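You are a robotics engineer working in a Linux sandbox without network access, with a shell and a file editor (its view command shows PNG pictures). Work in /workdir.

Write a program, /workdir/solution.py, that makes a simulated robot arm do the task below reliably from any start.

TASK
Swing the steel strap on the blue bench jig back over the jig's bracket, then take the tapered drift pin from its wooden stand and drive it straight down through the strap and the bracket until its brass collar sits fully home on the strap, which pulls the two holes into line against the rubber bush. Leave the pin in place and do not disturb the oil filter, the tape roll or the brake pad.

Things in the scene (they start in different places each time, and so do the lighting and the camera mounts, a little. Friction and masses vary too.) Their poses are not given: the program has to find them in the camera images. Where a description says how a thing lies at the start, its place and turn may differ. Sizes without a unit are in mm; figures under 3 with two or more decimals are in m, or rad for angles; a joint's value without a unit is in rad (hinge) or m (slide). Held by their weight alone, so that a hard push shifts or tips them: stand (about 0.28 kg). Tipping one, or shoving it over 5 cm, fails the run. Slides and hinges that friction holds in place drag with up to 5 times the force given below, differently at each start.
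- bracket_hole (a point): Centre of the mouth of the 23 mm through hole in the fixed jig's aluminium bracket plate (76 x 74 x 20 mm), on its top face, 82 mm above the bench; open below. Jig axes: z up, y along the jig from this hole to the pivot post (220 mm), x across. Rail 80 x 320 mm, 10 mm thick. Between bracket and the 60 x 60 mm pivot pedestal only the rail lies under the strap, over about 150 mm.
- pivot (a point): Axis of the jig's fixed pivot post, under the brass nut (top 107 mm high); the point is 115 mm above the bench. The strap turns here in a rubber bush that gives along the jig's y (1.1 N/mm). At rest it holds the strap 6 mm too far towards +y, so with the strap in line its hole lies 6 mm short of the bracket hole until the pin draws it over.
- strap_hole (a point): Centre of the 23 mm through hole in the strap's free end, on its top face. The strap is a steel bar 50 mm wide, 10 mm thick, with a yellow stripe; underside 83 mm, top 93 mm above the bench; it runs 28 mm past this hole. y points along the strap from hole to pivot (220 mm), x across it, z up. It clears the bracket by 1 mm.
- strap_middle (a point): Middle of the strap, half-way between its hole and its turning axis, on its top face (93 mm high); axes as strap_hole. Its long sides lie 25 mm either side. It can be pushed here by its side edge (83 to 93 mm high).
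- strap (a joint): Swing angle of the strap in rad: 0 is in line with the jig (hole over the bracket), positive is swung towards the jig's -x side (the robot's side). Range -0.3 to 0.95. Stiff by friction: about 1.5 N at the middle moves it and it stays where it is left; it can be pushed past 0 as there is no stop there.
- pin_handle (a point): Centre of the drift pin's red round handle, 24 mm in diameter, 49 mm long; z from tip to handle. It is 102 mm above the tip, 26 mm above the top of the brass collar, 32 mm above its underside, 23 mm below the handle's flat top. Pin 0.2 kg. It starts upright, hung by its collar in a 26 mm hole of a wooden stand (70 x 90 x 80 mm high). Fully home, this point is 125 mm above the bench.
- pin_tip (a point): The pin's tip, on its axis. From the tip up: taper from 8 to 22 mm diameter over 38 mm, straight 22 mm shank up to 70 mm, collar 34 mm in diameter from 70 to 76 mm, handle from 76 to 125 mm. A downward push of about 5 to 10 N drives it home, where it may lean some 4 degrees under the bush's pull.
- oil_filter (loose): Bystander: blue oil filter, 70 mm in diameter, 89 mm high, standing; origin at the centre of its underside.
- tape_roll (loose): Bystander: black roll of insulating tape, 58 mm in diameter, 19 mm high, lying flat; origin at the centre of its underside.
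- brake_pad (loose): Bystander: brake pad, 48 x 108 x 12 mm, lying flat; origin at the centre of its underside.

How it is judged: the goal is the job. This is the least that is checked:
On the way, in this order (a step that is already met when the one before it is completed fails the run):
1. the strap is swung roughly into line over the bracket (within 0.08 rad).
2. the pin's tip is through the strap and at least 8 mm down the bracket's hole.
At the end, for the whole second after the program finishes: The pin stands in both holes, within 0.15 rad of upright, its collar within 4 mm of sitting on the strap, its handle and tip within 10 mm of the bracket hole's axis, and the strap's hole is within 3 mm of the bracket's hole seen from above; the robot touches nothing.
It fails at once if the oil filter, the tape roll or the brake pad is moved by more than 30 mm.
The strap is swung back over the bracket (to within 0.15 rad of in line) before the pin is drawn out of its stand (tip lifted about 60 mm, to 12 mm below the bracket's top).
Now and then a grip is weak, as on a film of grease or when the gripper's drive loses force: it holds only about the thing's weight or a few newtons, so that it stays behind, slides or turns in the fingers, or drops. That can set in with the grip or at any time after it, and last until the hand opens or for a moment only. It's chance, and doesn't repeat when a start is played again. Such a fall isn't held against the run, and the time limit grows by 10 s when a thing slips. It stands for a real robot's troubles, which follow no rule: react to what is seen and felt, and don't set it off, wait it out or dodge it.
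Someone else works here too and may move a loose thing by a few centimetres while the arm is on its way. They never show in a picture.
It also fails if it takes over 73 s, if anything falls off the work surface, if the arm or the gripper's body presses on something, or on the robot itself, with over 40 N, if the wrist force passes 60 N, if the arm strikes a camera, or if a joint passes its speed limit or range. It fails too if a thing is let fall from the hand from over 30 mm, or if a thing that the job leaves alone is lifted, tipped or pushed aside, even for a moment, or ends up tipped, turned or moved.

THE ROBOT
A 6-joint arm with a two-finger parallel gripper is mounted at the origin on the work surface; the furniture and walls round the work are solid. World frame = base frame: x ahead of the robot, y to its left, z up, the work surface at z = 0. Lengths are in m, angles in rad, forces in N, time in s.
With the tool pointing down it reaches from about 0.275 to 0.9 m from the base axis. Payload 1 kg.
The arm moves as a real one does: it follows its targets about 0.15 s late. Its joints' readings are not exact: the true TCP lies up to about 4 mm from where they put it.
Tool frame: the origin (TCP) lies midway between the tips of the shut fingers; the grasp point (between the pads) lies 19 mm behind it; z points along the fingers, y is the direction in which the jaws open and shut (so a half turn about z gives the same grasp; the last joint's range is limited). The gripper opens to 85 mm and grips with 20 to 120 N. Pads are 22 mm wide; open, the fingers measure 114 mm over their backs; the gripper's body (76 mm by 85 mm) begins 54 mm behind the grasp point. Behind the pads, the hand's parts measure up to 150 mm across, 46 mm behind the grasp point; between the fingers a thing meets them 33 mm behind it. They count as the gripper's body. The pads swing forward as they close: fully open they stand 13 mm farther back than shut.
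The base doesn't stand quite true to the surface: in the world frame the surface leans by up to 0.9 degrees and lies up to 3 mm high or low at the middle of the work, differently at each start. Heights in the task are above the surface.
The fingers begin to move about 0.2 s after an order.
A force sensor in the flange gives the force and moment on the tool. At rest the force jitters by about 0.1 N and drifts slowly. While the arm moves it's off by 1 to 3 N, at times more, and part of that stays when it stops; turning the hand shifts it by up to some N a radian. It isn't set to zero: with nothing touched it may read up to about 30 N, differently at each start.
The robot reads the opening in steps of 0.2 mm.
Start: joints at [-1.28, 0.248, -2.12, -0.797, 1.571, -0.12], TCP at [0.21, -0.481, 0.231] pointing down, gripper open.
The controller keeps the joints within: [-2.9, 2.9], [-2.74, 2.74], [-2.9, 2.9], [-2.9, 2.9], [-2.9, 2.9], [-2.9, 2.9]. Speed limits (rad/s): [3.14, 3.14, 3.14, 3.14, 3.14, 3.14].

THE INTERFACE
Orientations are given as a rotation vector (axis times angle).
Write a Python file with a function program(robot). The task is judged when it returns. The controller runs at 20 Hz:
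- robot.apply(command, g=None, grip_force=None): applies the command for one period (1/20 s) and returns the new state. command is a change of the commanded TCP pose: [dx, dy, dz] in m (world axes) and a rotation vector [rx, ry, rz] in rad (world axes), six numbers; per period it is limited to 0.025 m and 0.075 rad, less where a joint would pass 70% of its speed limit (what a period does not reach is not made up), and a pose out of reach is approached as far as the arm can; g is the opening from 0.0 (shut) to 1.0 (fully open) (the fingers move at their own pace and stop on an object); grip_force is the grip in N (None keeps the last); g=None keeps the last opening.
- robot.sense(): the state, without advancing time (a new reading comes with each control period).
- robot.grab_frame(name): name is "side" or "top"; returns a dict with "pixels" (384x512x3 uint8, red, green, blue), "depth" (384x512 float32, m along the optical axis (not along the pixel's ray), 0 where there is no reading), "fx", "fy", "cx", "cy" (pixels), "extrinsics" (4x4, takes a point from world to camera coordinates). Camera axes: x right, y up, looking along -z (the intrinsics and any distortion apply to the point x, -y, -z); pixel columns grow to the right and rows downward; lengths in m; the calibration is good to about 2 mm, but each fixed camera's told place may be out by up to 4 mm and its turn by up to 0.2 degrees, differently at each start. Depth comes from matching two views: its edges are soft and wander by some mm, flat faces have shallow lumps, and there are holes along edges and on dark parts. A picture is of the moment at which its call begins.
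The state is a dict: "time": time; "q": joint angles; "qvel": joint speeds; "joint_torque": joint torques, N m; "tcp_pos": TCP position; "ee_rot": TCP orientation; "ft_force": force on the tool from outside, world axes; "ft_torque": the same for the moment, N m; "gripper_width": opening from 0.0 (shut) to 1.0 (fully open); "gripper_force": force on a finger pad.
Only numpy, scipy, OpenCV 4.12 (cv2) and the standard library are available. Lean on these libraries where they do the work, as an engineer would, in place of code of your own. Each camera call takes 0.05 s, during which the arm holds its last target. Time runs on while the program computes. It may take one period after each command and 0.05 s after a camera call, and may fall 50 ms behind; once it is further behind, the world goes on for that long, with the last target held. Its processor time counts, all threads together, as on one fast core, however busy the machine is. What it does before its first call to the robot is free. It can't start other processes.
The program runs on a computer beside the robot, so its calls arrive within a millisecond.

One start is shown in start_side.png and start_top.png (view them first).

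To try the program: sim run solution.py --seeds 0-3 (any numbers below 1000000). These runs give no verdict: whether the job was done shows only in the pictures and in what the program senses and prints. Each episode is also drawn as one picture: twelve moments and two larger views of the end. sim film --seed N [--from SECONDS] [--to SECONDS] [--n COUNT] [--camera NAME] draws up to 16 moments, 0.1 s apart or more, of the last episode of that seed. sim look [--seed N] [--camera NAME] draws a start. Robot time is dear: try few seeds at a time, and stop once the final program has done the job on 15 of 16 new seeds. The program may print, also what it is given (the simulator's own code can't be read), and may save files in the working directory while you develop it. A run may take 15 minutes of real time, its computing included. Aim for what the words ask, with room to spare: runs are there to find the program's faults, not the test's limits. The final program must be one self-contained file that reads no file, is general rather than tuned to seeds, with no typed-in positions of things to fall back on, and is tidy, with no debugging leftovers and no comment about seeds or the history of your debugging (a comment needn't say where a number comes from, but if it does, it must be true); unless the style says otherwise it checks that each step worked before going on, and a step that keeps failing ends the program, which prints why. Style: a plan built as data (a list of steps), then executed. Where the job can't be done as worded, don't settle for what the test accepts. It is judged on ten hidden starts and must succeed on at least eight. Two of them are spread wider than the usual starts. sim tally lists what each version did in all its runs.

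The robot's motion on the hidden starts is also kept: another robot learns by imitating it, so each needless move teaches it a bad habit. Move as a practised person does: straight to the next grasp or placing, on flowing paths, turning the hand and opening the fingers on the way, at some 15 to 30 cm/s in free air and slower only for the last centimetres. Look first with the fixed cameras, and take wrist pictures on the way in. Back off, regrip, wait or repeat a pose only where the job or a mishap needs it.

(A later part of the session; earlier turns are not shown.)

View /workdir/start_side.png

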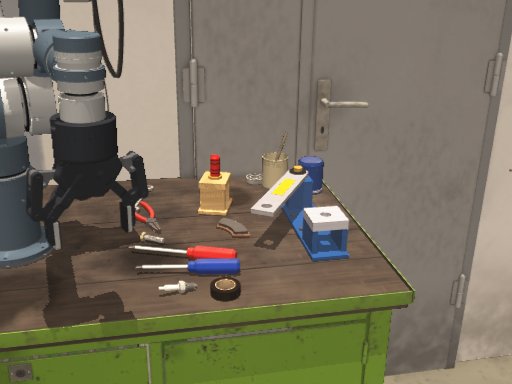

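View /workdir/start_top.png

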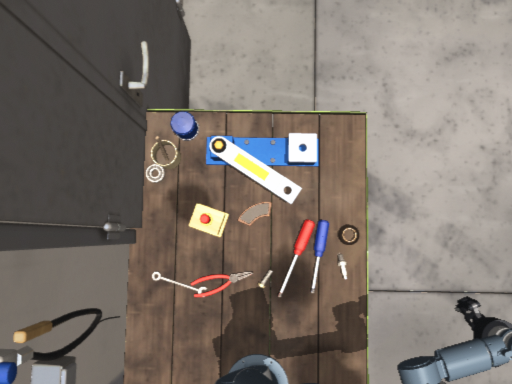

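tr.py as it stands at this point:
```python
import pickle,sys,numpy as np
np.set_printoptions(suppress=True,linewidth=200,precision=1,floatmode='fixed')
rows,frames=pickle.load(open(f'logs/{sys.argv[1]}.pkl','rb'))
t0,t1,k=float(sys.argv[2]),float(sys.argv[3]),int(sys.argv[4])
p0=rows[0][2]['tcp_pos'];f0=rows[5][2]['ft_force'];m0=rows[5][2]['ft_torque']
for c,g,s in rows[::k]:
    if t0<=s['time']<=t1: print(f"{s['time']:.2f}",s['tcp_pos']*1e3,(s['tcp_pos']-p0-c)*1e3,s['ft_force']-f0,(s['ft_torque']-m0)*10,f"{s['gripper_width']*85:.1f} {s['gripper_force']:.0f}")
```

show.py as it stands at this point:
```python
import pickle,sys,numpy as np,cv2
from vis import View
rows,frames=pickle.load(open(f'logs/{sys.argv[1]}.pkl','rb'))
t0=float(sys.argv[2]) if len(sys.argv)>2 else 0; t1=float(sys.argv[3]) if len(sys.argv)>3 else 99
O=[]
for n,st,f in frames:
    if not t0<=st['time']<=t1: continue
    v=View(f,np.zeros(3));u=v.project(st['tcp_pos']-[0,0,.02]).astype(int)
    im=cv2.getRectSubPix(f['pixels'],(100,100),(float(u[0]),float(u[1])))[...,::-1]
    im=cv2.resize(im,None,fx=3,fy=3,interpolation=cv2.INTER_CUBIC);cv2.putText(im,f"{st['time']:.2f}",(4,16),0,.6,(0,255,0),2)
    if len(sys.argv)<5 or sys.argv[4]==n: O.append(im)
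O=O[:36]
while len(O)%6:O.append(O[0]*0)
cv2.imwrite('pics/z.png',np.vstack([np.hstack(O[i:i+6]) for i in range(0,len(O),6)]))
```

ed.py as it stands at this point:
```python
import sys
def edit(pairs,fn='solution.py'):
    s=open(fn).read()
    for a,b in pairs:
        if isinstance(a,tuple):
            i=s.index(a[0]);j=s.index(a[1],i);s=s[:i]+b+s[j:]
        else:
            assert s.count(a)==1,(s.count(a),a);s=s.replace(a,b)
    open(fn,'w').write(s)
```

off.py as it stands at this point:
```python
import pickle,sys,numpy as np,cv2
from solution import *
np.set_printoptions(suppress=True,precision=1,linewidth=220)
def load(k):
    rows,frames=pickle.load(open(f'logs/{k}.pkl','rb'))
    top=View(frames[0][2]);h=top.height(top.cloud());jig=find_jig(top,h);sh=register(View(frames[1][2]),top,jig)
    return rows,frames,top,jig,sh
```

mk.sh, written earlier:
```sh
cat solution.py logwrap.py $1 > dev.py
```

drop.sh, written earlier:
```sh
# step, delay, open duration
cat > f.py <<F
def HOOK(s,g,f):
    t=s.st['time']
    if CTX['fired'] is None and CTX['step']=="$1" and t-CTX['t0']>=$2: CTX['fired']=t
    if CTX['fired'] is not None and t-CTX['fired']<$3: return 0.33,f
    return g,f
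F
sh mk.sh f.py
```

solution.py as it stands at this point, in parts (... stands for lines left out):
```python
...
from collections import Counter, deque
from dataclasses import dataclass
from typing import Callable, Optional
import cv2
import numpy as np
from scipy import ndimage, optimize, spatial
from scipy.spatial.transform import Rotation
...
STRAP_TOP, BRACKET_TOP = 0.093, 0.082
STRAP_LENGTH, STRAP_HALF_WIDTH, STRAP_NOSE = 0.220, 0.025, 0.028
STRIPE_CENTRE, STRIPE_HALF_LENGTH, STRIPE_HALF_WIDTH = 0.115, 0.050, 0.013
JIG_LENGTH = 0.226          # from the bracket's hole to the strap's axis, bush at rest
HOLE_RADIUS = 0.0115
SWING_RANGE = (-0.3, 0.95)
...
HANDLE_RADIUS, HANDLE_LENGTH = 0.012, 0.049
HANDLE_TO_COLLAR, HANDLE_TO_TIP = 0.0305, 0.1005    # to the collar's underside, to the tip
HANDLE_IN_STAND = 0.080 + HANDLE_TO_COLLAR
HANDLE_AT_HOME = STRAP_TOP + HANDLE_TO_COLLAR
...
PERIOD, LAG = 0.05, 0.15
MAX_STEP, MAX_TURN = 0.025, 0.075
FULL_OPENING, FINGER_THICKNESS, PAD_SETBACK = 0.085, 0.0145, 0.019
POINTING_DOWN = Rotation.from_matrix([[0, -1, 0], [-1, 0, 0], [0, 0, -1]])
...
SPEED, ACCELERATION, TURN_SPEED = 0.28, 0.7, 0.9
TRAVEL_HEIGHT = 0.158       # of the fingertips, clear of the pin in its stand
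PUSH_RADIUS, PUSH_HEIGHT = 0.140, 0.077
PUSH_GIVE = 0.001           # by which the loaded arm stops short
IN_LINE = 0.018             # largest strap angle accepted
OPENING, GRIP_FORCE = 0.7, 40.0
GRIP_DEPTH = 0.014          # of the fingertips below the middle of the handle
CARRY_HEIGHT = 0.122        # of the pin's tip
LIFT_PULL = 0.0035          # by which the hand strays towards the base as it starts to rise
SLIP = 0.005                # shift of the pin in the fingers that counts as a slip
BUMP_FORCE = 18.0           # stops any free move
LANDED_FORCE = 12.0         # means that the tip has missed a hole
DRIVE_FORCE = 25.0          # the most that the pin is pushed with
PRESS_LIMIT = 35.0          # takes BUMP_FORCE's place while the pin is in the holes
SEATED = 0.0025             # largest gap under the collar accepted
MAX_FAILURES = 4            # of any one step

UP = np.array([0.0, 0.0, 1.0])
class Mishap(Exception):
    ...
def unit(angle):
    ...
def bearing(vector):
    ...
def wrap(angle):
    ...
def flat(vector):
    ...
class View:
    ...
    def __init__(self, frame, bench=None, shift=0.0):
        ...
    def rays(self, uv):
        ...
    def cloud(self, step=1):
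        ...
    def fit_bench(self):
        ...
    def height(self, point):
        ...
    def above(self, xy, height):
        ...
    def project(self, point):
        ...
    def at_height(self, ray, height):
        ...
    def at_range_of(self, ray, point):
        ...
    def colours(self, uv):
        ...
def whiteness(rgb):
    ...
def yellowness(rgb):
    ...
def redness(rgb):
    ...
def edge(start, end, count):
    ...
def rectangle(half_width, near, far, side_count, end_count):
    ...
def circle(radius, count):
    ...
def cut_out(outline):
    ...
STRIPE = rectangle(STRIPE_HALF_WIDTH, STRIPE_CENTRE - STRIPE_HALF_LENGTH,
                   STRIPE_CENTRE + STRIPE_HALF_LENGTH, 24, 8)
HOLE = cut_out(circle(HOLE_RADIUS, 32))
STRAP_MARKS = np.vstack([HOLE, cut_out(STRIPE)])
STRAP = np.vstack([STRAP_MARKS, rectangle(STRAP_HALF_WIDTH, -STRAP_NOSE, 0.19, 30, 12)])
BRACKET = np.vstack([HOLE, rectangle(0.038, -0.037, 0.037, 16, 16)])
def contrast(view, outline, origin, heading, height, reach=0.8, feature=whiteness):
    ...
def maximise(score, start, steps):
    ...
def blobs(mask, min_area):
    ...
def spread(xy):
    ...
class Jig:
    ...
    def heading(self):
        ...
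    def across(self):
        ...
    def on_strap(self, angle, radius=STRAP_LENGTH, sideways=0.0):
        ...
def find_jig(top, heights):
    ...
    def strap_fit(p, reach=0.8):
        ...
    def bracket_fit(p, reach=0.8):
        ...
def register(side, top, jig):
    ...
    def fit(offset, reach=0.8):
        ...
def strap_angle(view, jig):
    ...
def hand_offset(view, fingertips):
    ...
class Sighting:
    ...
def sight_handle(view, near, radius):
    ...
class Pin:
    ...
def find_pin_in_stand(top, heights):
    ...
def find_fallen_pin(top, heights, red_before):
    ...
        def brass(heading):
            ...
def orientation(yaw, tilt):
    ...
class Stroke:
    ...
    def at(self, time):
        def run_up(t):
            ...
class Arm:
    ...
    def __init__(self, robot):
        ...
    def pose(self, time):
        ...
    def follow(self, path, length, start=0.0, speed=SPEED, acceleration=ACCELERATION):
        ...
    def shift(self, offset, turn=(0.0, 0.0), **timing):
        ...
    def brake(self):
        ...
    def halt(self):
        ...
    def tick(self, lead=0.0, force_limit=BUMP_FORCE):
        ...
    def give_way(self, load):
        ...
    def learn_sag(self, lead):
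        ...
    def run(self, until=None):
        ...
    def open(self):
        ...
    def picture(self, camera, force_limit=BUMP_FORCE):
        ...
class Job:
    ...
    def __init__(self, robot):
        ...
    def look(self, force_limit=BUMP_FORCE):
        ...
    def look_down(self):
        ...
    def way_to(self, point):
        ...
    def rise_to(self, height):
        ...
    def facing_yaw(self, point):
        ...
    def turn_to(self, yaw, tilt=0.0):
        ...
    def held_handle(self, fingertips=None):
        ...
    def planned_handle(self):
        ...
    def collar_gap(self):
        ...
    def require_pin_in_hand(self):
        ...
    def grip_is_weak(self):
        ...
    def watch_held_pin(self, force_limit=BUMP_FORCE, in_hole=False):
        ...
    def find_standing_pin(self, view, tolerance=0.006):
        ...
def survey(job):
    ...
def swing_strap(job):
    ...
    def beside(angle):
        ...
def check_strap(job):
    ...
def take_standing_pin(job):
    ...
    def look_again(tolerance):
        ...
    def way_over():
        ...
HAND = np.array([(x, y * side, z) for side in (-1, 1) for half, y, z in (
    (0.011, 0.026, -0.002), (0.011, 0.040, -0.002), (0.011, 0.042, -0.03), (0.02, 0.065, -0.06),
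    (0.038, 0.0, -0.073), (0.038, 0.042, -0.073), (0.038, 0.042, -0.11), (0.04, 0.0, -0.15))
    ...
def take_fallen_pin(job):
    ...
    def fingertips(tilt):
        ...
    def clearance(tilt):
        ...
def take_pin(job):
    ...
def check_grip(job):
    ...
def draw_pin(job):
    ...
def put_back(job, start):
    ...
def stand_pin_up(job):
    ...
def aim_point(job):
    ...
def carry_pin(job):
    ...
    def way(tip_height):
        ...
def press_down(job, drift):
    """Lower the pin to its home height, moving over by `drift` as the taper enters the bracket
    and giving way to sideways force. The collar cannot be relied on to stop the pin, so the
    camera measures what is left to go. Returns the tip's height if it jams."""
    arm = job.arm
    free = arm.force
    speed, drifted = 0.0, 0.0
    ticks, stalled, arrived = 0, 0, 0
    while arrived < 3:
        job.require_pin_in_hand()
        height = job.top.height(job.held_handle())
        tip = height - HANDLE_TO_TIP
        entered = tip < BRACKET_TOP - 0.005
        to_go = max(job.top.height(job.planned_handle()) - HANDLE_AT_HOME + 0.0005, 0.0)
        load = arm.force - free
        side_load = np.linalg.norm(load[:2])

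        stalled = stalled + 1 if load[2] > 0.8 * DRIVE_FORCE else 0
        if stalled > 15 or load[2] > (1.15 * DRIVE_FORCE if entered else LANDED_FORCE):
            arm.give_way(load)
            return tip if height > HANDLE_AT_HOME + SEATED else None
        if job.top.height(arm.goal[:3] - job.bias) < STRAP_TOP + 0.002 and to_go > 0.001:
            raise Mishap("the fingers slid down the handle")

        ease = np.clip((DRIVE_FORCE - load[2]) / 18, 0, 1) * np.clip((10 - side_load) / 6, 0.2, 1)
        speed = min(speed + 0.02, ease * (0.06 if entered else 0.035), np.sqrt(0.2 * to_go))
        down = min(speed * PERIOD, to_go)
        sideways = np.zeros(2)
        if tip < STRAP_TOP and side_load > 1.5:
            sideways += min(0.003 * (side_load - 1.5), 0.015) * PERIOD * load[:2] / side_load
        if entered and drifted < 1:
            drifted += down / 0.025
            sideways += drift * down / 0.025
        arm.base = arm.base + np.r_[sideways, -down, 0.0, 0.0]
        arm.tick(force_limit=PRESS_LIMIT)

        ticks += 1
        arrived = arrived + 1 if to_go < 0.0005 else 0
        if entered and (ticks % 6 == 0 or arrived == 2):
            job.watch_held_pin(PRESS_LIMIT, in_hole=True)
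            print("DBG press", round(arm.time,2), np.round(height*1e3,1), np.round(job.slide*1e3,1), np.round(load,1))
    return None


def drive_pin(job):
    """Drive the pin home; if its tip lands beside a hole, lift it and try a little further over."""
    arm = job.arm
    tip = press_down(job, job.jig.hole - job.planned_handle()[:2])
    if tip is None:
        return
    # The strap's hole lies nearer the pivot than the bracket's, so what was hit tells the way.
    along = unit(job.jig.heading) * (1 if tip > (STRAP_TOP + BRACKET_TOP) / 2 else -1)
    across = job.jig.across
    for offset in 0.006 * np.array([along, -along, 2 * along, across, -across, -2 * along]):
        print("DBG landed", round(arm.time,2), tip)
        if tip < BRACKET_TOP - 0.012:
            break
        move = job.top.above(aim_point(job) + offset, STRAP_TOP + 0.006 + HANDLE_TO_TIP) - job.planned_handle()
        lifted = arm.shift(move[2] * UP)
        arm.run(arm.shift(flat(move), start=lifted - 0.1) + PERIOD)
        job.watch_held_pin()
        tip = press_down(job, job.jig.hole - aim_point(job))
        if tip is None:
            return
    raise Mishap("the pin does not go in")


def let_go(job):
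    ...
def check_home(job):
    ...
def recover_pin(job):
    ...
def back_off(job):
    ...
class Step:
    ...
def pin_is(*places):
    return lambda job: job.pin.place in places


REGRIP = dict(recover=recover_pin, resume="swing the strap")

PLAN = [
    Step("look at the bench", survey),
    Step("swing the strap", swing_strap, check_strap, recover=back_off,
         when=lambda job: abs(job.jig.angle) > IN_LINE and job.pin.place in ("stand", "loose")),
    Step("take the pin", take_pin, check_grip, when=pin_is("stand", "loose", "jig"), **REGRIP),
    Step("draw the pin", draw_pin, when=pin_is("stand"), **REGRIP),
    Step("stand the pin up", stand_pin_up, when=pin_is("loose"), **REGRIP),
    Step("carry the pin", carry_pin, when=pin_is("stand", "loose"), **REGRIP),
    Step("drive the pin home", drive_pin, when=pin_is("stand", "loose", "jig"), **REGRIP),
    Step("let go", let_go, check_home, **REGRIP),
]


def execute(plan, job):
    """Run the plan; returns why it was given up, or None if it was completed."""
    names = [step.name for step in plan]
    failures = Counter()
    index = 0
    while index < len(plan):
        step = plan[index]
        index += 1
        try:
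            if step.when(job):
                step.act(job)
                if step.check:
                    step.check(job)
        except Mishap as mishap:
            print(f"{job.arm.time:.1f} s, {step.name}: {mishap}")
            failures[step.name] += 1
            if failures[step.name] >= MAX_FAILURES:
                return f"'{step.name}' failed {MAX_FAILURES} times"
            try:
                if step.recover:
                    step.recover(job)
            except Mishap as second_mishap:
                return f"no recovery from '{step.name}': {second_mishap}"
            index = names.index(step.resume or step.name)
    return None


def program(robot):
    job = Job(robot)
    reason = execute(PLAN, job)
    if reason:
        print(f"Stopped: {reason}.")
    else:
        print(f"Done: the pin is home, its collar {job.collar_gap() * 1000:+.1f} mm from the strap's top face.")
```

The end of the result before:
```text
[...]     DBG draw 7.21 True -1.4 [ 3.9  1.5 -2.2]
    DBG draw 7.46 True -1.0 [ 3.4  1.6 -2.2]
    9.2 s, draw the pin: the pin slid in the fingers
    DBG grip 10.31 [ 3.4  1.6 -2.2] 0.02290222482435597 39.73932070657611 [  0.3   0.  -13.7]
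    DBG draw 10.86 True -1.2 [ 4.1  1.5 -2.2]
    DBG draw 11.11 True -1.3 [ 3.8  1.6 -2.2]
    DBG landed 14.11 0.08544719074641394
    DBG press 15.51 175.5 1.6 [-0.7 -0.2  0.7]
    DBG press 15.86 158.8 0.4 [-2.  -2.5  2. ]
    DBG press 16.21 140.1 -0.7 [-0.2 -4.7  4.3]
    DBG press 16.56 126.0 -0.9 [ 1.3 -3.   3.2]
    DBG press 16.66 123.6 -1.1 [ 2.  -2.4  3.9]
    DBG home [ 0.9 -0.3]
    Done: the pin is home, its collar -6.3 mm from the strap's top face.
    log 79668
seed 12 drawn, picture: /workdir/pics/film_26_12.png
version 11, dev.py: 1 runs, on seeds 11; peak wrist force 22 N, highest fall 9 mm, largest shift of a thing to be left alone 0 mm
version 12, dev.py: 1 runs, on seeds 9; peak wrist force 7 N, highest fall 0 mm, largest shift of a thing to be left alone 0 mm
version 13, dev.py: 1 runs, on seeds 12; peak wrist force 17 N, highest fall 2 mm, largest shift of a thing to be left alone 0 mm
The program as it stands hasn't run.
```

```bash
cd /workdir; python3 tr.py 97616 9.8 15 2; python3 show.py 97616 9; cp logs/97616.pkl logs/2.pkl; sh mk.sh; sim run dev.py --seeds 11; python3 tr.py 97616 9.3 13 2
```

View /workdir/pics/z.png

View /workdir/pics/film_24_11.png

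```text
9.81 [ 649.7 -197.4  181.2] [ 1.5 -4.3  9.1] [ 0.4  1.5 -1.4] [ 0.6 -0.6 -0.2] 22.9 39
9.91 [ 649.5 -197.4  177.5] [ 1.3 -4.3  8.8] [-0.5  1.8 -1.8] [ 0.7 -0.6 -0.3] 22.9 39
10.01 [ 649.6 -197.5  174.2] [ 1.5 -4.4  9.0] [-0.0  2.7 -1.0] [ 0.9 -0.2 -0.3] 22.9 39
10.11 [ 650.0 -197.7  171.4] [ 1.9 -4.6  9.7] [0.3 2.7 0.6] [ 0.9  0.4 -0.3] 22.9 40
10.21 [ 650.3 -197.8  168.3] [ 2.1 -4.7 10.1] [0.1 1.8 1.3] [ 1.2  1.0 -0.3] 22.9 40
10.31 [ 650.4 -197.9  165.0] [ 2.5 -4.5 11.4] [-0.2  2.3  3.2] [ 1.4  1.4 -0.4] 22.9 40
10.41 [ 650.7 -198.0  161.4] [ 3.2 -4.0 13.8] [-0.9  2.6  5.1] [ 2.1  1.7 -0.4] 22.9 40
10.56 [ 650.9 -198.4  153.8] [ 3.7 -3.8 12.0] [0.0 3.5 7.8] [ 4.5  1.4 -0.3] 22.9 40
10.66 [ 651.8 -198.3  151.3] [ 5.0 -3.5 14.5] [-1.7  4.8 11.3] [ 7.9  4.2 -0.3] 22.9 41
10.76 [ 651.9 -197.8  147.1] [ 5.9 -3.3 14.2] [-2.4  6.0 12.7] [10.9  5.6 -0.2] 22.9 41
10.91 [ 651.8 -197.1  142.5] [ 6.7 -3.4 12.1] [-2.8  7.4 15.1] [13.5  6.6 -0.1] 22.9 41
11.01 [ 651.7 -196.9  141.3] [ 7.5 -4.4 12.6] [-3.0  7.3 16.3] [14.1  6.9 -0.1] 22.9 41
11.11 [ 651.4 -196.6  140.1] [ 8.0 -5.3 13.2] [-2.4  7.3 16.6] [13.7  4.7 -0.1] 22.9 41
11.26 [ 650.8 -196.3  138.7] [ 8.0 -6.2 13.4] [-0.6  6.4 17.2] [12.8  1.6 -0.1] 22.9 41
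11.36 [ 650.6 -196.2  138.0] [ 8.2 -7.1 14.7] [-0.9  7.2 18.4] [13.0  1.5 -0.1] 22.9 41
11.46 [ 650.4 -195.7  136.8] [ 8.5 -7.9 15.0] [-0.4  6.6 18.0] [11.2  0.1 -0.1] 22.9 41
11.61 [ 650.2 -195.0  135.0] [ 8.6 -8.1 15.2] [ 0.2  5.3 18.1] [ 8.0 -1.4 -0.1] 22.9 41
11.71 [ 650.2 -194.7  134.2] [ 8.8 -8.6 16.3] [ 0.3  4.9 19.0] [ 7.5 -0.8 -0.1] 22.9 41
11.81 [ 650.2 -194.3  132.7] [ 9.0 -8.8 16.5] [ 0.3  4.7 19.9] [ 6.6 -1.3 -0.2] 22.9 41
11.96 [ 650.3 -193.8  130.7] [ 9.3 -8.8 16.0] [ 0.0  4.3 20.5] [ 5.4 -1.6 -0.2] 22.9 41
12.06 [ 650.2 -193.6  129.8] [ 9.4 -9.2 16.4] [ 0.1  4.3 20.3] [ 4.8 -2.2 -0.2] 22.9 41
12.16 [ 650.2 -193.4  128.9] [ 9.6 -9.4 16.8] [ 0.3  4.0 21.1] [ 4.0 -2.0 -0.2] 22.9 41
12.31 [ 650.1 -193.2  127.4] [ 9.7 -9.5 16.5] [ 0.5  2.9 20.8] [ 2.8 -2.5 -0.2] 22.9 42
12.41 [ 650.2 -193.2  126.9] [ 9.9 -9.6 17.0] [ 0.3  3.5 21.6] [ 2.7 -1.9 -0.2] 22.9 42
12.51 [ 650.1 -193.2  126.0] [10.0 -9.8 17.1] [-0.3  3.0 21.4] [ 2.5 -2.0 -0.3] 22.9 42
12.66 [ 650.0 -193.1  124.9] [ 4.1 -5.6  4.4] [-0.0  3.4 21.5] [ 1.9 -2.5 -0.3] 22.9 42
12.76 [ 650.7 -193.3  125.9] [ 4.9 -5.8  5.5] [-0.8  3.7 19.5] [ 3.5  0.7 -0.2] 22.9 42
12.86 [ 651.4 -193.4  128.2] [ 5.5 -6.0  7.8] [-3.4  4.9 19.4] [ 5.9  7.0 -0.3] 22.9 41
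12.96 [ 651.5 -193.5  128.5] [ 5.6 -6.1  8.1] [-3.2  4.8 18.9] [ 6.0  7.3 -0.3] 22.9 41
13.06 [ 651.5 -193.6  128.6] [ 5.7 -6.1  8.2] [-3.0  5.0 18.7] [ 6.3  6.9 -0.2] 22.9 41
13.16 [ 651.5 -194.1  128.3] [ 5.7 -6.6  7.9] [-1.1  3.1 18.5] [ 2.1  1.8 -0.2] 28.7 8
13.26 [ 650.4 -193.0  126.5] [ 4.7 -5.5  6.2] [-12.6  10.5  29.2] [10.9 18.0  0.1] 43.5 0
13.36 [ 645.5 -192.5  121.5] [ 0.6 -5.8  0.1] [-0.6  2.3 -1.5] [ 0.4  0.4 -0.3] 58.0 0
13.46 [ 646.4 -192.5  123.4] [ 1.4 -5.9  1.8] [-0.2  2.5  0.1] [ 0.7 -0.4 -0.3] 59.6 0
13.56 [ 645.6 -192.1  123.0] [ 0.5 -5.5  1.3] [-0.3  1.9  0.3] [ 0.9 -0.5 -0.3] 59.6 0
seed 11: ran (13.91 s, 0.06 s of it while the program computed)
  peaks (forces smoothed over 0.04 s; joint_speed as a share of its limit): {'wrist_N': 4.61, 'joint_speed': 0.29}
  printed:
    DBG push 3.26 0.294 16.5
    DBG push 3.46 0.169 -2.2
    DBG push 3.66 0.083 -1.3
    DBG push 3.86 0.024 -0.6
    DBG strap -0.008
    DBG stand 4.96 [ 0.  -0.1  0. ] 1.0
    DBG stand 5.61 [ 1.3 -0.3  0. ] 1.0
    DBG stand 6.06 [ 1.3 -0.3  0. ] 1.0
    DBG grip 6.76 [7.4 0.9 2.6] 0.02290222482435597 39.19721508224029 [  0.8   0.  -13.5]
    DBG draw 7.31 True -2.9 [7.4 0.9 2.6]
    DBG draw 7.56 True -2.8 [7.4 0.9 2.6]
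    DBG carry 8.01 True -1.2 [8.3 0.7 2.6] 39
    DBG carry 8.46 True -1.2 [8.4 0.7 2.6] 39
    DBG carry 8.91 True -1.5 [7.8 0.9 2.6] 39
    DBG carry 9.36 True -1.7 [5.9 1.6 2.6] 39
    DBG press 10.61 170.3 -0.8 [1.  0.7 0.7]
    DBG press 10.96 154.3 -1.0 [1.2 1.5 1.3]
    DBG press 11.31 136.2 -1.8 [2.7 0.7 1.9]
    DBG press 11.66 124.2 -1.7 [2.7 1.4 1.7]
    DBG home [ 0.4 -0.1]
    Done: the pin is home, its collar -6.7 mm from the strap's top face.
    log 97616
seed 11 drawn, picture: /workdir/pics/film_27_11.png
1 run
9.41 [ 651.0 -188.2  195.6] [-0.9 -2.5  7.8] [ 0.0  2.7 -2.8] [ 0.7 -0.6 -0.4] 22.9 39
9.51 [ 653.3 -189.5  193.6] [ 2.4 -4.1 10.2] [ 1.2  2.0 -2.3] [ 0.5 -1.5 -0.4] 22.9 39
9.61 [ 653.6 -189.7  190.7] [ 2.7 -4.3 10.9] [ 0.1  2.3 -1.3] [ 0.7 -0.8 -0.4] 22.9 39
9.71 [ 652.1 -189.3  185.1] [ 1.2 -4.0  8.7] [-0.2  2.2 -2.7] [ 0.7 -0.5 -0.3] 22.9 39
9.81 [ 652.4 -189.6  182.0] [ 1.5 -4.2  9.1] [ 0.5  1.6 -1.3] [ 0.6 -0.7 -0.3] 22.9 39
9.91 [ 652.3 -189.7  178.4] [ 1.5 -4.3  9.1] [-0.5  1.8 -1.7] [ 0.6 -0.6 -0.4] 22.9 39
10.01 [ 652.2 -189.7  174.7] [ 1.3 -4.3  8.8] [ 0.2  2.6 -1.8] [ 0.7 -0.7 -0.4] 22.9 39
10.11 [ 652.2 -189.8  171.2] [ 1.4 -4.3  8.8] [ 0.7  2.6 -1.6] [ 0.7 -0.6 -0.3] 22.9 39
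10.21 [ 652.2 -189.8  167.7] [ 1.3 -4.3  8.8] [ 0.7  1.5 -2.3] [ 0.6 -0.6 -0.3] 22.9 39
10.31 [ 652.2 -189.8  164.2] [ 1.3 -4.3  8.8] [ 0.6  2.0 -1.9] [ 0.6 -0.6 -0.3] 22.9 39
10.41 [ 652.2 -189.8  160.7] [ 1.5 -4.1  9.8] [-0.0  2.1 -1.9] [ 0.8 -0.6 -0.3] 22.9 39
10.51 [ 652.3 -190.0  156.9] [ 2.0 -3.7 11.9] [ 1.0  2.8 -1.5] [ 0.8 -0.7 -0.2] 22.9 39
10.66 [ 651.7 -190.1  148.4] [ 1.7 -3.1  9.4] [ 0.7  2.9 -1.7] [ 2.6 -2.3 -0.4] 22.9 39
10.76 [ 652.1 -190.4  145.0] [ 2.5 -2.8 12.0] [ 0.9  3.3 -1.1] [ 3.4 -2.8 -0.3] 22.9 39
10.86 [ 652.2 -190.7  139.9] [ 2.9 -2.5 12.9] [ 1.2  3.5 -0.9] [ 4.9 -3.7 -0.2] 22.9 39
11.01 [ 651.5 -191.9  131.3] [ 2.1 -3.9 10.3] [ 1.6  3.4 -0.8] [ 3.2 -5.6 -0.3] 22.9 39
11.11 [ 651.6 -192.3  127.4] [ 2.0 -4.3 11.9] [ 1.1  3.6 -0.2] [ 3.8 -4.5 -0.3] 22.9 39
11.21 [ 651.4 -192.4  122.1] [ 1.7 -4.6 10.9] [ 2.7  2.8 -0.2] [ 3.2 -6.7 -0.3] 22.9 39
11.36 [ 651.4 -192.4  115.4] [ 1.2 -4.7  7.4] [ 3.4  3.4 -0.1] [ 2.7 -8.7 -0.3] 22.9 40
11.46 [ 651.5 -192.4  113.1] [ 0.9 -5.0  7.1] [ 2.5  3.9 -0.2] [ 3.9 -6.4 -0.3] 22.9 40
11.56 [ 651.5 -192.4  110.8] [ 0.4 -5.3  5.3] [ 2.8  3.5 -0.5] [ 3.6 -7.4 -0.3] 22.9 40
11.71 [ 651.5 -192.4  109.2] [-0.1 -5.5  3.8] [ 3.7  3.5 -0.1] [ 3.5 -8.4 -0.3] 22.9 40
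11.81 [ 651.5 -192.4  108.9] [-0.1 -5.5  3.5] [3.7 3.3 0.3] [ 2.9 -8.9 -0.3] 22.9 40
11.91 [ 651.6 -192.3  108.8] [-0.1 -5.5  3.3] [ 2.8  2.7 -0.0] [ 1.8 -7.6 -0.2] 22.9 40
12.01 [ 650.7 -192.9  108.0] [-1.0 -6.1  2.3] [0.5 2.6 0.6] [ 0.7 -0.7 -0.3] 36.1 0
12.11 [ 651.7 -192.5  108.8] [-0.1 -5.8 -2.7] [0.3 2.4 1.0] [ 0.9 -0.7 -0.2] 50.9 0
12.21 [ 651.0 -191.6  109.9] [ -0.8  -4.9 -17.2] [ 0.2  2.3 -1.5] [ 0.8 -0.5 -0.3] 59.4 0
12.31 [ 651.2 -191.1  122.1] [ -0.6  -4.4 -24.7] [ 0.1  0.9 -1.6] [ 0.8 -0.5 -0.3] 59.6 0
12.41 [ 653.3 -191.7  142.2] [  1.5  -5.0 -18.9] [0.2 3.0 0.9] [ 0.7 -0.7 -0.3] 59.6 0
12.51 [ 654.0 -191.9  158.8] [ 2.2 -5.2 -6.7] [-0.7  0.8  0.8] [ 0.7 -0.5 -0.3] 59.6 0
```

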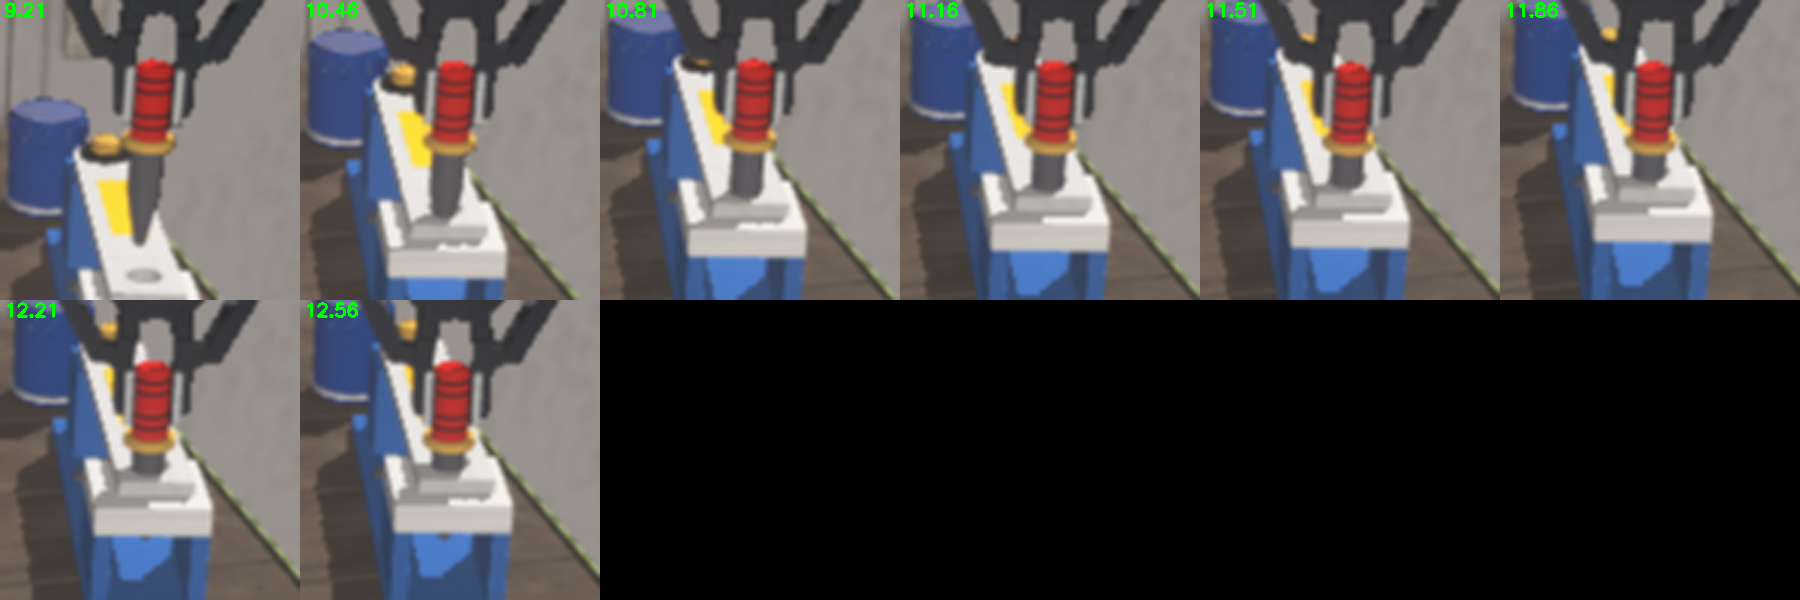

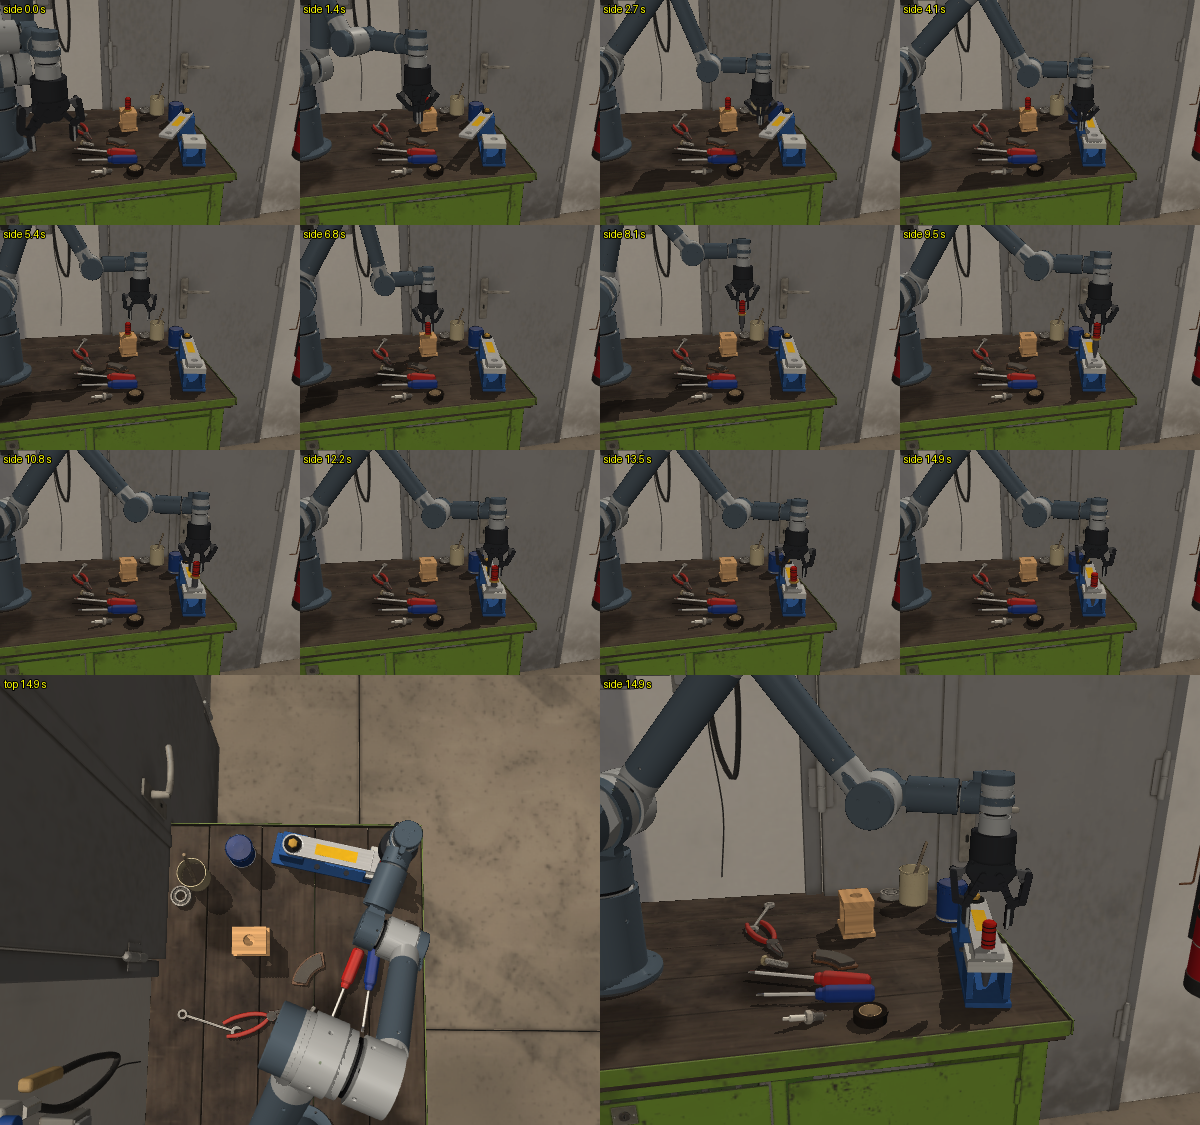

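```bash
cd /workdir; cat > e5.py <<'E'
from ed import edit
edit([
("LANDED_FORCE = 12.0         # means that the tip has missed a hole","LANDED_FORCE = 5.0          # before the taper begins to wedge, means that the tip has missed a hole"),
("Returns the tip's height if it jams.\"\"\"","If the pin jams, returns the height at which its tip\n    was last free.\"\"\""),
("    speed, drifted = 0.0, 0.0\n    ticks, stalled, arrived = 0, 0, 0","    speed, drifted, last_free = 0.0, 0.0, STRAP_TOP\n    ticks, landed, stalled, arrived = 0, 0, 0, 0"),
(("        stalled = stalled + 1 if","        if job.top.height(arm.goal[:3] - job.bias) <"),'''        if load[2] < 1.5:
            last_free = tip - job.slide
        landed = landed + 1 if tip > BRACKET_TOP - 0.02 and load[2] > LANDED_FORCE + side_load / 2 else 0
        stalled = stalled + 1 if load[2] > 0.8 * DRIVE_FORCE else 0
        if landed > 1 or stalled > 15 or load[2] > DRIVE_FORCE:
            arm.give_way(load)
            return last_free if height > HANDLE_AT_HOME + SEATED else None
'''),
("        if tip < BRACKET_TOP - 0.012:\n            break\n",""),
("(1 if tip > (STRAP_TOP + BRACKET_TOP) / 2 else -1)","(1 if tip > BRACKET_TOP + 0.004 else -1)"),
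(("def execute(","def program"),'''def execute(plan, job):
    """Run the plan; returns why it was given up, or None if it was completed."""
    names = [step.name for step in plan]
    failures = Counter()
    index, recovering = 0, False
    while index < len(plan):
        step = plan[index]
        try:
            if recovering:
                if step.recover:
                    step.recover(job)
                index, recovering = names.index(step.resume or step.name), False
                continue
            if step.when(job):
                step.act(job)
                if step.check:
                    step.check(job)
            index += 1
        except Mishap as mishap:
            print(f"{job.arm.time:.1f} s, {step.name}: {mishap}")
            recovering = True
            failures[step.name] += 1
            if failures[step.name] == MAX_FAILURES:
                return f"'{step.name}' failed {MAX_FAILURES} times, last because {mishap}"
    return None


'''),
])
E
python3 e5.py
F='DBG \(push\|stand\|carry\|draw\|strap\)\|peaks_\|1 run'
cat > f.py <<'E'
def PRE(name, job):
    if name=="carry the pin" and CTX['n'][name]==1:
        job.bias=job.bias+np.array([-.002,-.008,0])
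E
sh mk.sh f.py;  sim run dev.py --seeds 11 | grep -v "$F"
sh drop.sh "carry the pin" 0.2 0.3; sim run dev.py --seeds 13 | grep -v "$F"
sh drop.sh "carry the pin" 1.15 0.3; sim run dev.py --seeds 14 | grep -v "$F"; sim tally | tail -4
```

```text
seed 11: ran (15.81 s, 0.06 s of it while the program computed)
  peaks (forces smoothed over 0.04 s; joint_speed as a share of its limit): {'wrist_N': 5.68, 'joint_speed': 0.29}
  printed:
    DBG grip 6.76 [7.4 0.9 2.6] 0.02290222482435597 39.19721508224029 [  0.8   0.  -13.5]
    DBG landed 10.81 0.08883554493977755
    DBG press 12.31 174.4 -1.6 [ 0.1 -0.6 -0.3]
    DBG press 12.66 163.2 -1.2 [ 0.4 -0.2  0.8]
    DBG press 13.01 145.9 -1.8 [1.8 2.3 2. ]
    DBG press 13.36 129.3 -1.8 [3.2 2.5 1.7]
    DBG press 13.56 123.7 -2.1 [3.7 3.2 1.1]
    DBG home [-0.  0.]
    Done: the pin is home, its collar -6.2 mm from the strap's top face.
    log 97616
seed 11 drawn, picture: /workdir/pics/film_28_11.png
seed 13: stopped at 32.98 s: the force at the wrist passed 60 N (32.98 s, 0.06 s of it while the program computed)
  peaks (forces smoothed over 0.04 s; joint_speed as a share of its limit): {'wrist_N': 65.7, 'joint_speed': 0.29}
  printed:
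    DBG grip 6.51 [-0.2  1.  -1.5] 0.02290222482435597 39.66674789992254 [  0.7   0.  -13.3]
    8.6 s, carry the pin: the handle is not between the fingers
    DBG fallen Pin(place='loose', handle=array([0.60010503, 0.06914524, 0.01831234]), heading=np.float64(4.496948872107595)) 0.5235987755982988 -0.05108442183837896
    14.9 s, take the pin: the hand bumped into something
    DBG fallen Pin(place='loose', handle=array([0.60008792, 0.06913652, 0.01845211]), heading=np.float64(4.496948872107595)) 0.6457718232379019 -0.07029586621436176
    20.3 s, take the pin: the hand bumped into something
    DBG fallen Pin(place='loose', handle=array([0.60028829, 0.06923863, 0.0168153 ]), heading=np.float64(4.496948872107595)) 0.5235987755982988 -0.05204187926825339
    27.8 s, take the pin: the hand bumped into something
    DBG fallen Pin(place='loose', handle=array([0.6001702 , 0.06925438, 0.01712759]), heading=np.float64(4.49516120246551)) 0.5235987755982988 -0.06845507373768077
    ce_limit=np.inf)
        ~~~~~~~~~^^^^^^^^^^^^^^^^^^^^
      File "/workdir/dev.py", line 460, in tick
        self.state = self.robot.apply(np.r_[step, turn], g=self.opening, grip_force=GRIP_FORCE)
                     ~~~~~~~~~~~~~~~~^^^^^^^^^^^^^^^^^^^^^^^^^^^^^^^^^^^^^^^^^^^^^^^^^^^^^^^^^^
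      File "/workdir/dev.py", line 1064, in apply
        s.st=robot.apply(c,g=g,grip_force=grip_force); s.sum=s.sum+c[:3]; s.rows.append((s.sum,g,s.st)); return s.st
             ~~~~~~~~~~~^^^^^^^^^^^^^^^^^^^^^^^^^^^^^
    Over: ended
    
    log 17857
    Exception ignored in: <_io.TextIOWrapper mode='rw' encoding='UTF-8'>
    Traceback (most recent call last):
    BrokenPipeError: [Errno 32] Broken pipe
seed 13 drawn, picture: /workdir/pics/film_29_13.png
seed 14: ran (23.89 s, 0.14 s of it while the program computed)
  peaks (forces smoothed over 0.04 s; joint_speed as a share of its limit): {'wrist_N': 5.39, 'joint_speed': 0.29}
  printed:
    DBG grip 7.11 [ 2.5 -4.  -0.3] 0.02290222482435597 39.24693927168846 [  0.8   0.  -13.5]
    10.0 s, carry the pin: the handle is not between the fingers
    DBG fallen Pin(place='loose', handle=array([ 0.53898719, -0.17523671,  0.0168045 ]), heading=np.float64(1.5963049983065516)) 0.7853981633974483 0.005
    DBG grip 15.71 [ 2.3 -4.  -0.3] 0.022514051522248245 40.487489104270935 [  4.    0.  -12.1]
    DBG press 20.51 170.5 -6.7 [-1.1  0.6 -0.1]
    DBG press 20.86 153.5 -7.3 [-3.   0.5  1. ]
    DBG press 21.21 135.6 -8.0 [-1.5  0.1  1.5]
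    DBG press 21.51 125.9 -7.7 [-0.3 -1.1  1.8]
    DBG press 21.61 124.6 -8.0 [ 0.2 -1.9  2. ]
    DBG home [-0.6  0.2]
    Done: the pin is home, its collar -1.8 mm from the strap's top face.
    log 17576
seed 14 drawn, picture: /workdir/pics/film_30_14.png
version 15, dev.py: 1 runs, on seeds 11; peak wrist force 6 N, highest fall 0 mm, largest shift of a thing to be left alone 0 mm
version 16, dev.py: 1 runs, on seeds 13; peak wrist force 66 N, highest fall 109 mm, largest shift of a thing to be left alone 1 mm
version 17, dev.py: 1 runs, on seeds 14; peak wrist force 5 N, highest fall 98 mm, largest shift of a thing to be left alone 0 mm
The program as it stands hasn't run.
```

View /workdir/pics/film_29_13.png

```bash
cd /workdir; cat > o2.py <<'E'
from off import *
rows,frames,top,jig,sh=load(17857)
f=[f for n,st,f in frames if n=='top' and st['time']<14][-1]
s=[f for n,st,f in frames if n=='side' and st['time']<14][-1]
cv2.imwrite('pics/z.png',np.hstack([cv2.resize(f['pixels'][90:250,160:340,::-1],None,fx=4,fy=4,interpolation=cv2.INTER_CUBIC),cv2.resize(s['pixels'][130:290,190:370,::-1],None,fx=4,fy=4,interpolation=cv2.INTER_CUBIC)]));print(jig)
E
python3 o2.py; python3 tr.py 17857 14 15.2 1;python3 tr.py 17857 32.4 34 1
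```

View /workdir/pics/z.png

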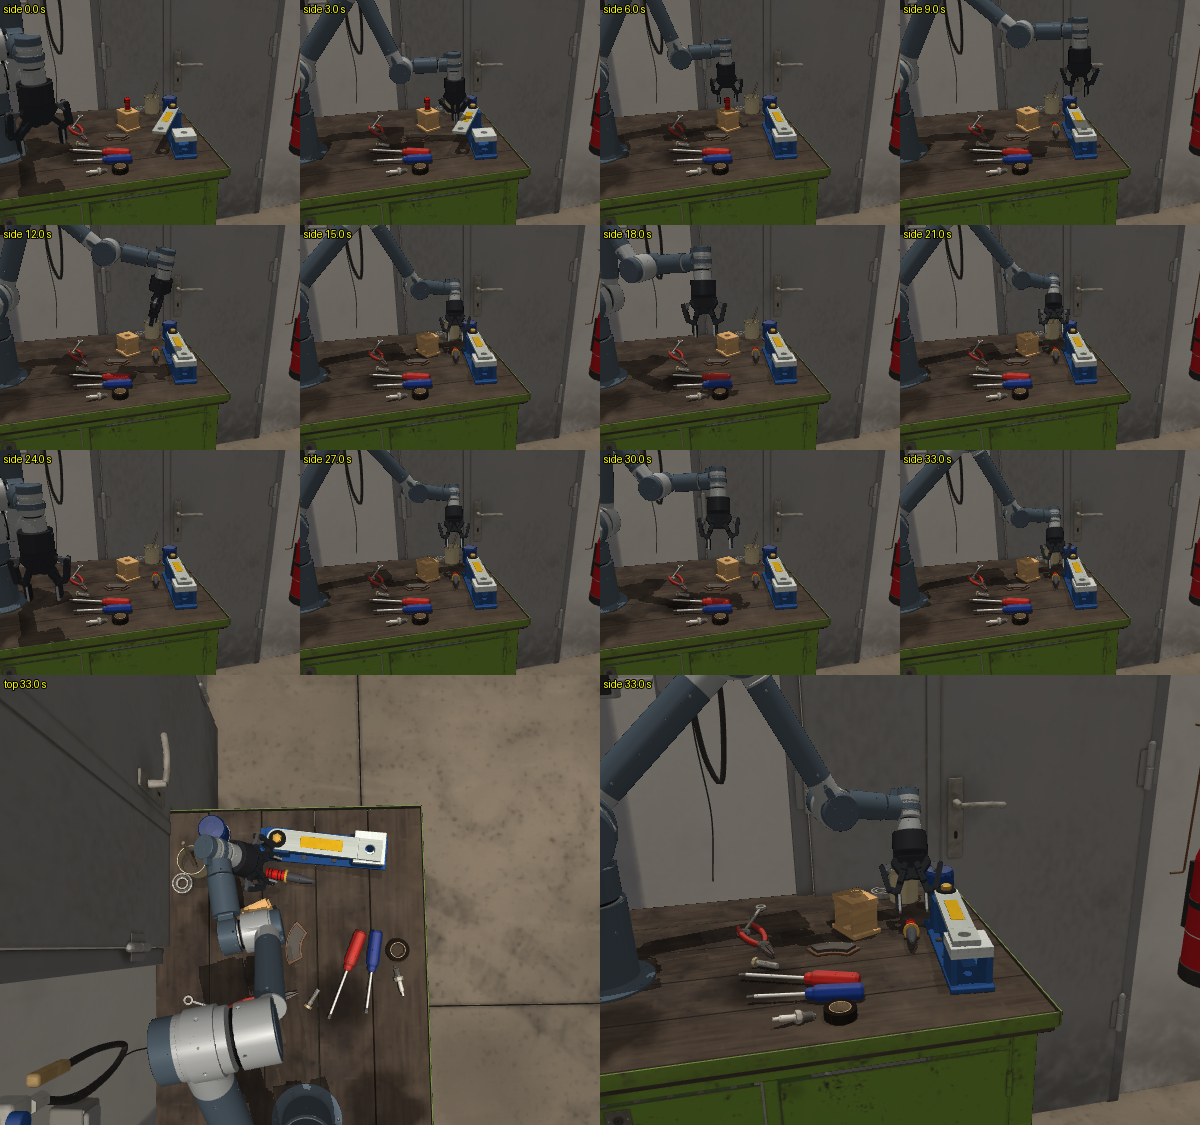

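```text
Jig(hole=array([ 0.7, -0.2]), axis=array([0.7, 0.1]), angle=np.float64(0.3802192691822497))
14.01 [598.0  59.1 159.2] [ 1.5 -8.9 21.2] [5.5 1.0 1.2] [ 1.5 -0.7  1.0] 47.6 0
14.06 [599.0  60.7 156.3] [ 2.4 -7.3 27.4] [5.0 1.1 1.5] [ 1.3 -0.7  1.1] 47.6 0
14.11 [599.6  61.7 151.4] [ 3.0 -6.3 32.4] [5.7 0.4 1.4] [ 1.2 -0.6  1.2] 47.6 0
14.16 [599.9  62.1 144.3] [ 3.3 -5.9 35.2] [6.2 1.8 0.7] [ 1.2 -0.5  1.2] 47.6 0
14.21 [599.8  62.3 135.4] [ 3.2 -5.8 36.4] [ 6.0  1.7 -0.5] [ 1.3 -0.7  1.2] 47.6 0
14.26 [599.6  62.3 125.8] [ 3.0 -5.8 36.8] [ 6.9  0.9 -0.7] [ 1.4 -0.7  1.2] 47.6 0
14.31 [599.5  62.3 116.0] [ 3.0 -5.8 36.9] [ 5.0  0.2 -1.3] [ 1.4 -0.7  1.1] 47.6 0
14.36 [599.6  62.3 106.1] [ 3.0 -5.8 37.0] [ 7.9 -0.1 -0.4] [ 1.5 -0.7  1.2] 47.6 0
14.41 [599.7  62.3  96.1] [ 3.1 -5.8 37.1] [6.2 1.7 0.3] [ 1.4 -0.7  1.2] 47.6 0
14.46 [599.8  62.3  86.1] [ 3.2 -5.8 37.1] [ 6.2 -0.3  0.0] [ 1.4 -0.7  1.3] 47.6 0
14.51 [599.8  62.3  76.1] [ 3.2 -5.8 37.0] [ 5.7  0.4 -0.4] [ 1.4 -0.7  1.1] 47.6 0
14.56 [599.9  62.3  66.1] [ 3.3 -5.8 35.9] [ 7.1  1.5 -0.9] [ 1.5 -0.7  1.3] 47.6 0
14.61 [600.0  62.2  56.3] [ 3.4 -5.8 33.0] [-8.8  7.8 17.1] [-4.5 10.8 -8.2] 47.6 0
14.66 [603.9  64.2  51.9] [ 7.2 -4.2  3.6] [-9.9 13.2 27.7] [ -4.5  15.0 -10.7] 47.6 7
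14.71 [603.7  63.1  50.8] [ 7.0 -5.3 -0.1] [-12.2   5.6  30.3] [-20.1  11.0 -11.3] 47.6 15
14.76 [603.2  64.4  52.5] [ 6.5 -4.1  1.6] [ 2.1  5.2 10.2] [-0.5  1.5 -0.2] 47.6 5
14.81 [601.5  64.3  53.9] [ 4.8 -4.1  3.1] [5.7 2.5 0.9] [ 3.2 -1.2  2.0] 47.6 1
14.86 [600.3  64.0  55.3] [ 3.6 -4.4  4.4] [ 4.7  1.6 -0.2] [ 2.2 -0.0  1.1] 47.6 0
14.91 [600.3  63.5  56.7] [ 3.7 -4.9  5.8] [ 5.7  0.5 -0.4] [ 1.2 -0.9  1.2] 47.6 0
14.96 [599.8  63.3  57.1] [ 3.2 -5.0  6.2] [ 6.6  0.6 -0.3] [ 1.2 -0.8  1.3] 47.6 0
15.01 [599.0  63.6  56.9] [ 2.4 -4.8  6.0] [ 5.9  0.9 -0.9] [ 1.8 -0.6  1.2] 47.6 0
15.06 [598.6  63.3  56.9] [ 1.9 -5.1  6.0] [ 5.7  0.3 -0.6] [ 1.5 -0.7  1.2] 47.6 0
15.11 [598.5  63.0  57.2] [ 1.9 -5.4  6.2] [ 5.9  0.4 -0.6] [ 1.3 -0.7  1.3] 47.6 0
32.41 [595.6  60.6 144.4] [-1.1 -7.2 30.7] [7.5 0.7 1.3] [ 1.4 -0.6  1.3] 47.6 0
32.46 [595.7  61.5 135.7] [-0.9 -6.3 31.9] [ 6.1  0.5 -2.0] [ 1.6 -0.4  1.1] 47.6 0
32.51 [597.3  62.0 127.3] [ 0.6 -5.8 33.6] [7.5 0.5 0.3] [ 1.5 -0.9  1.4] 47.6 0
32.56 [598.4  62.2 118.7] [ 1.8 -5.6 34.9] [7.1 0.7 2.2] [ 1.3 -0.8  1.3] 47.6 0
32.61 [598.4  62.3 108.7] [ 1.8 -5.5 35.0] [7.5 1.2 0.5] [ 1.4 -0.8  1.3] 47.6 0
32.66 [598.0  62.3  98.4] [ 1.4 -5.5 34.6] [ 5.8  0.2 -1.3] [ 1.5 -0.7  1.1] 47.6 0
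32.71 [598.0  62.3  88.3] [ 1.4 -5.5 34.5] [ 5.0  1.3 -0.1] [ 1.4 -0.7  1.2] 47.6 0
32.76 [598.1  62.3  78.4] [ 1.5 -5.5 34.6] [4.7 1.3 0.4] [ 1.5 -0.8  1.2] 47.6 0
32.81 [598.2  62.3  68.5] [ 1.6 -5.5 34.3] [5.9 1.0 0.0] [ 1.5 -0.8  1.3] 47.6 0
32.86 [598.2  62.3  58.4] [ 1.6 -5.5 32.4] [ 7.0  0.5 -0.2] [ 1.3 -0.8  1.3] 47.6 0
32.91 [601.0  64.2  52.3] [ 4.4 -3.7 31.9] [2.9 7.2 6.5] [ 3.0  1.5 -1.7] 47.6 1
32.96 [602.7  61.7  49.3] [ 6.1 -6.1 31.9] [-32.6   7.5  52.9] [-36.2  27.3 -27.2] 47.6 28
```

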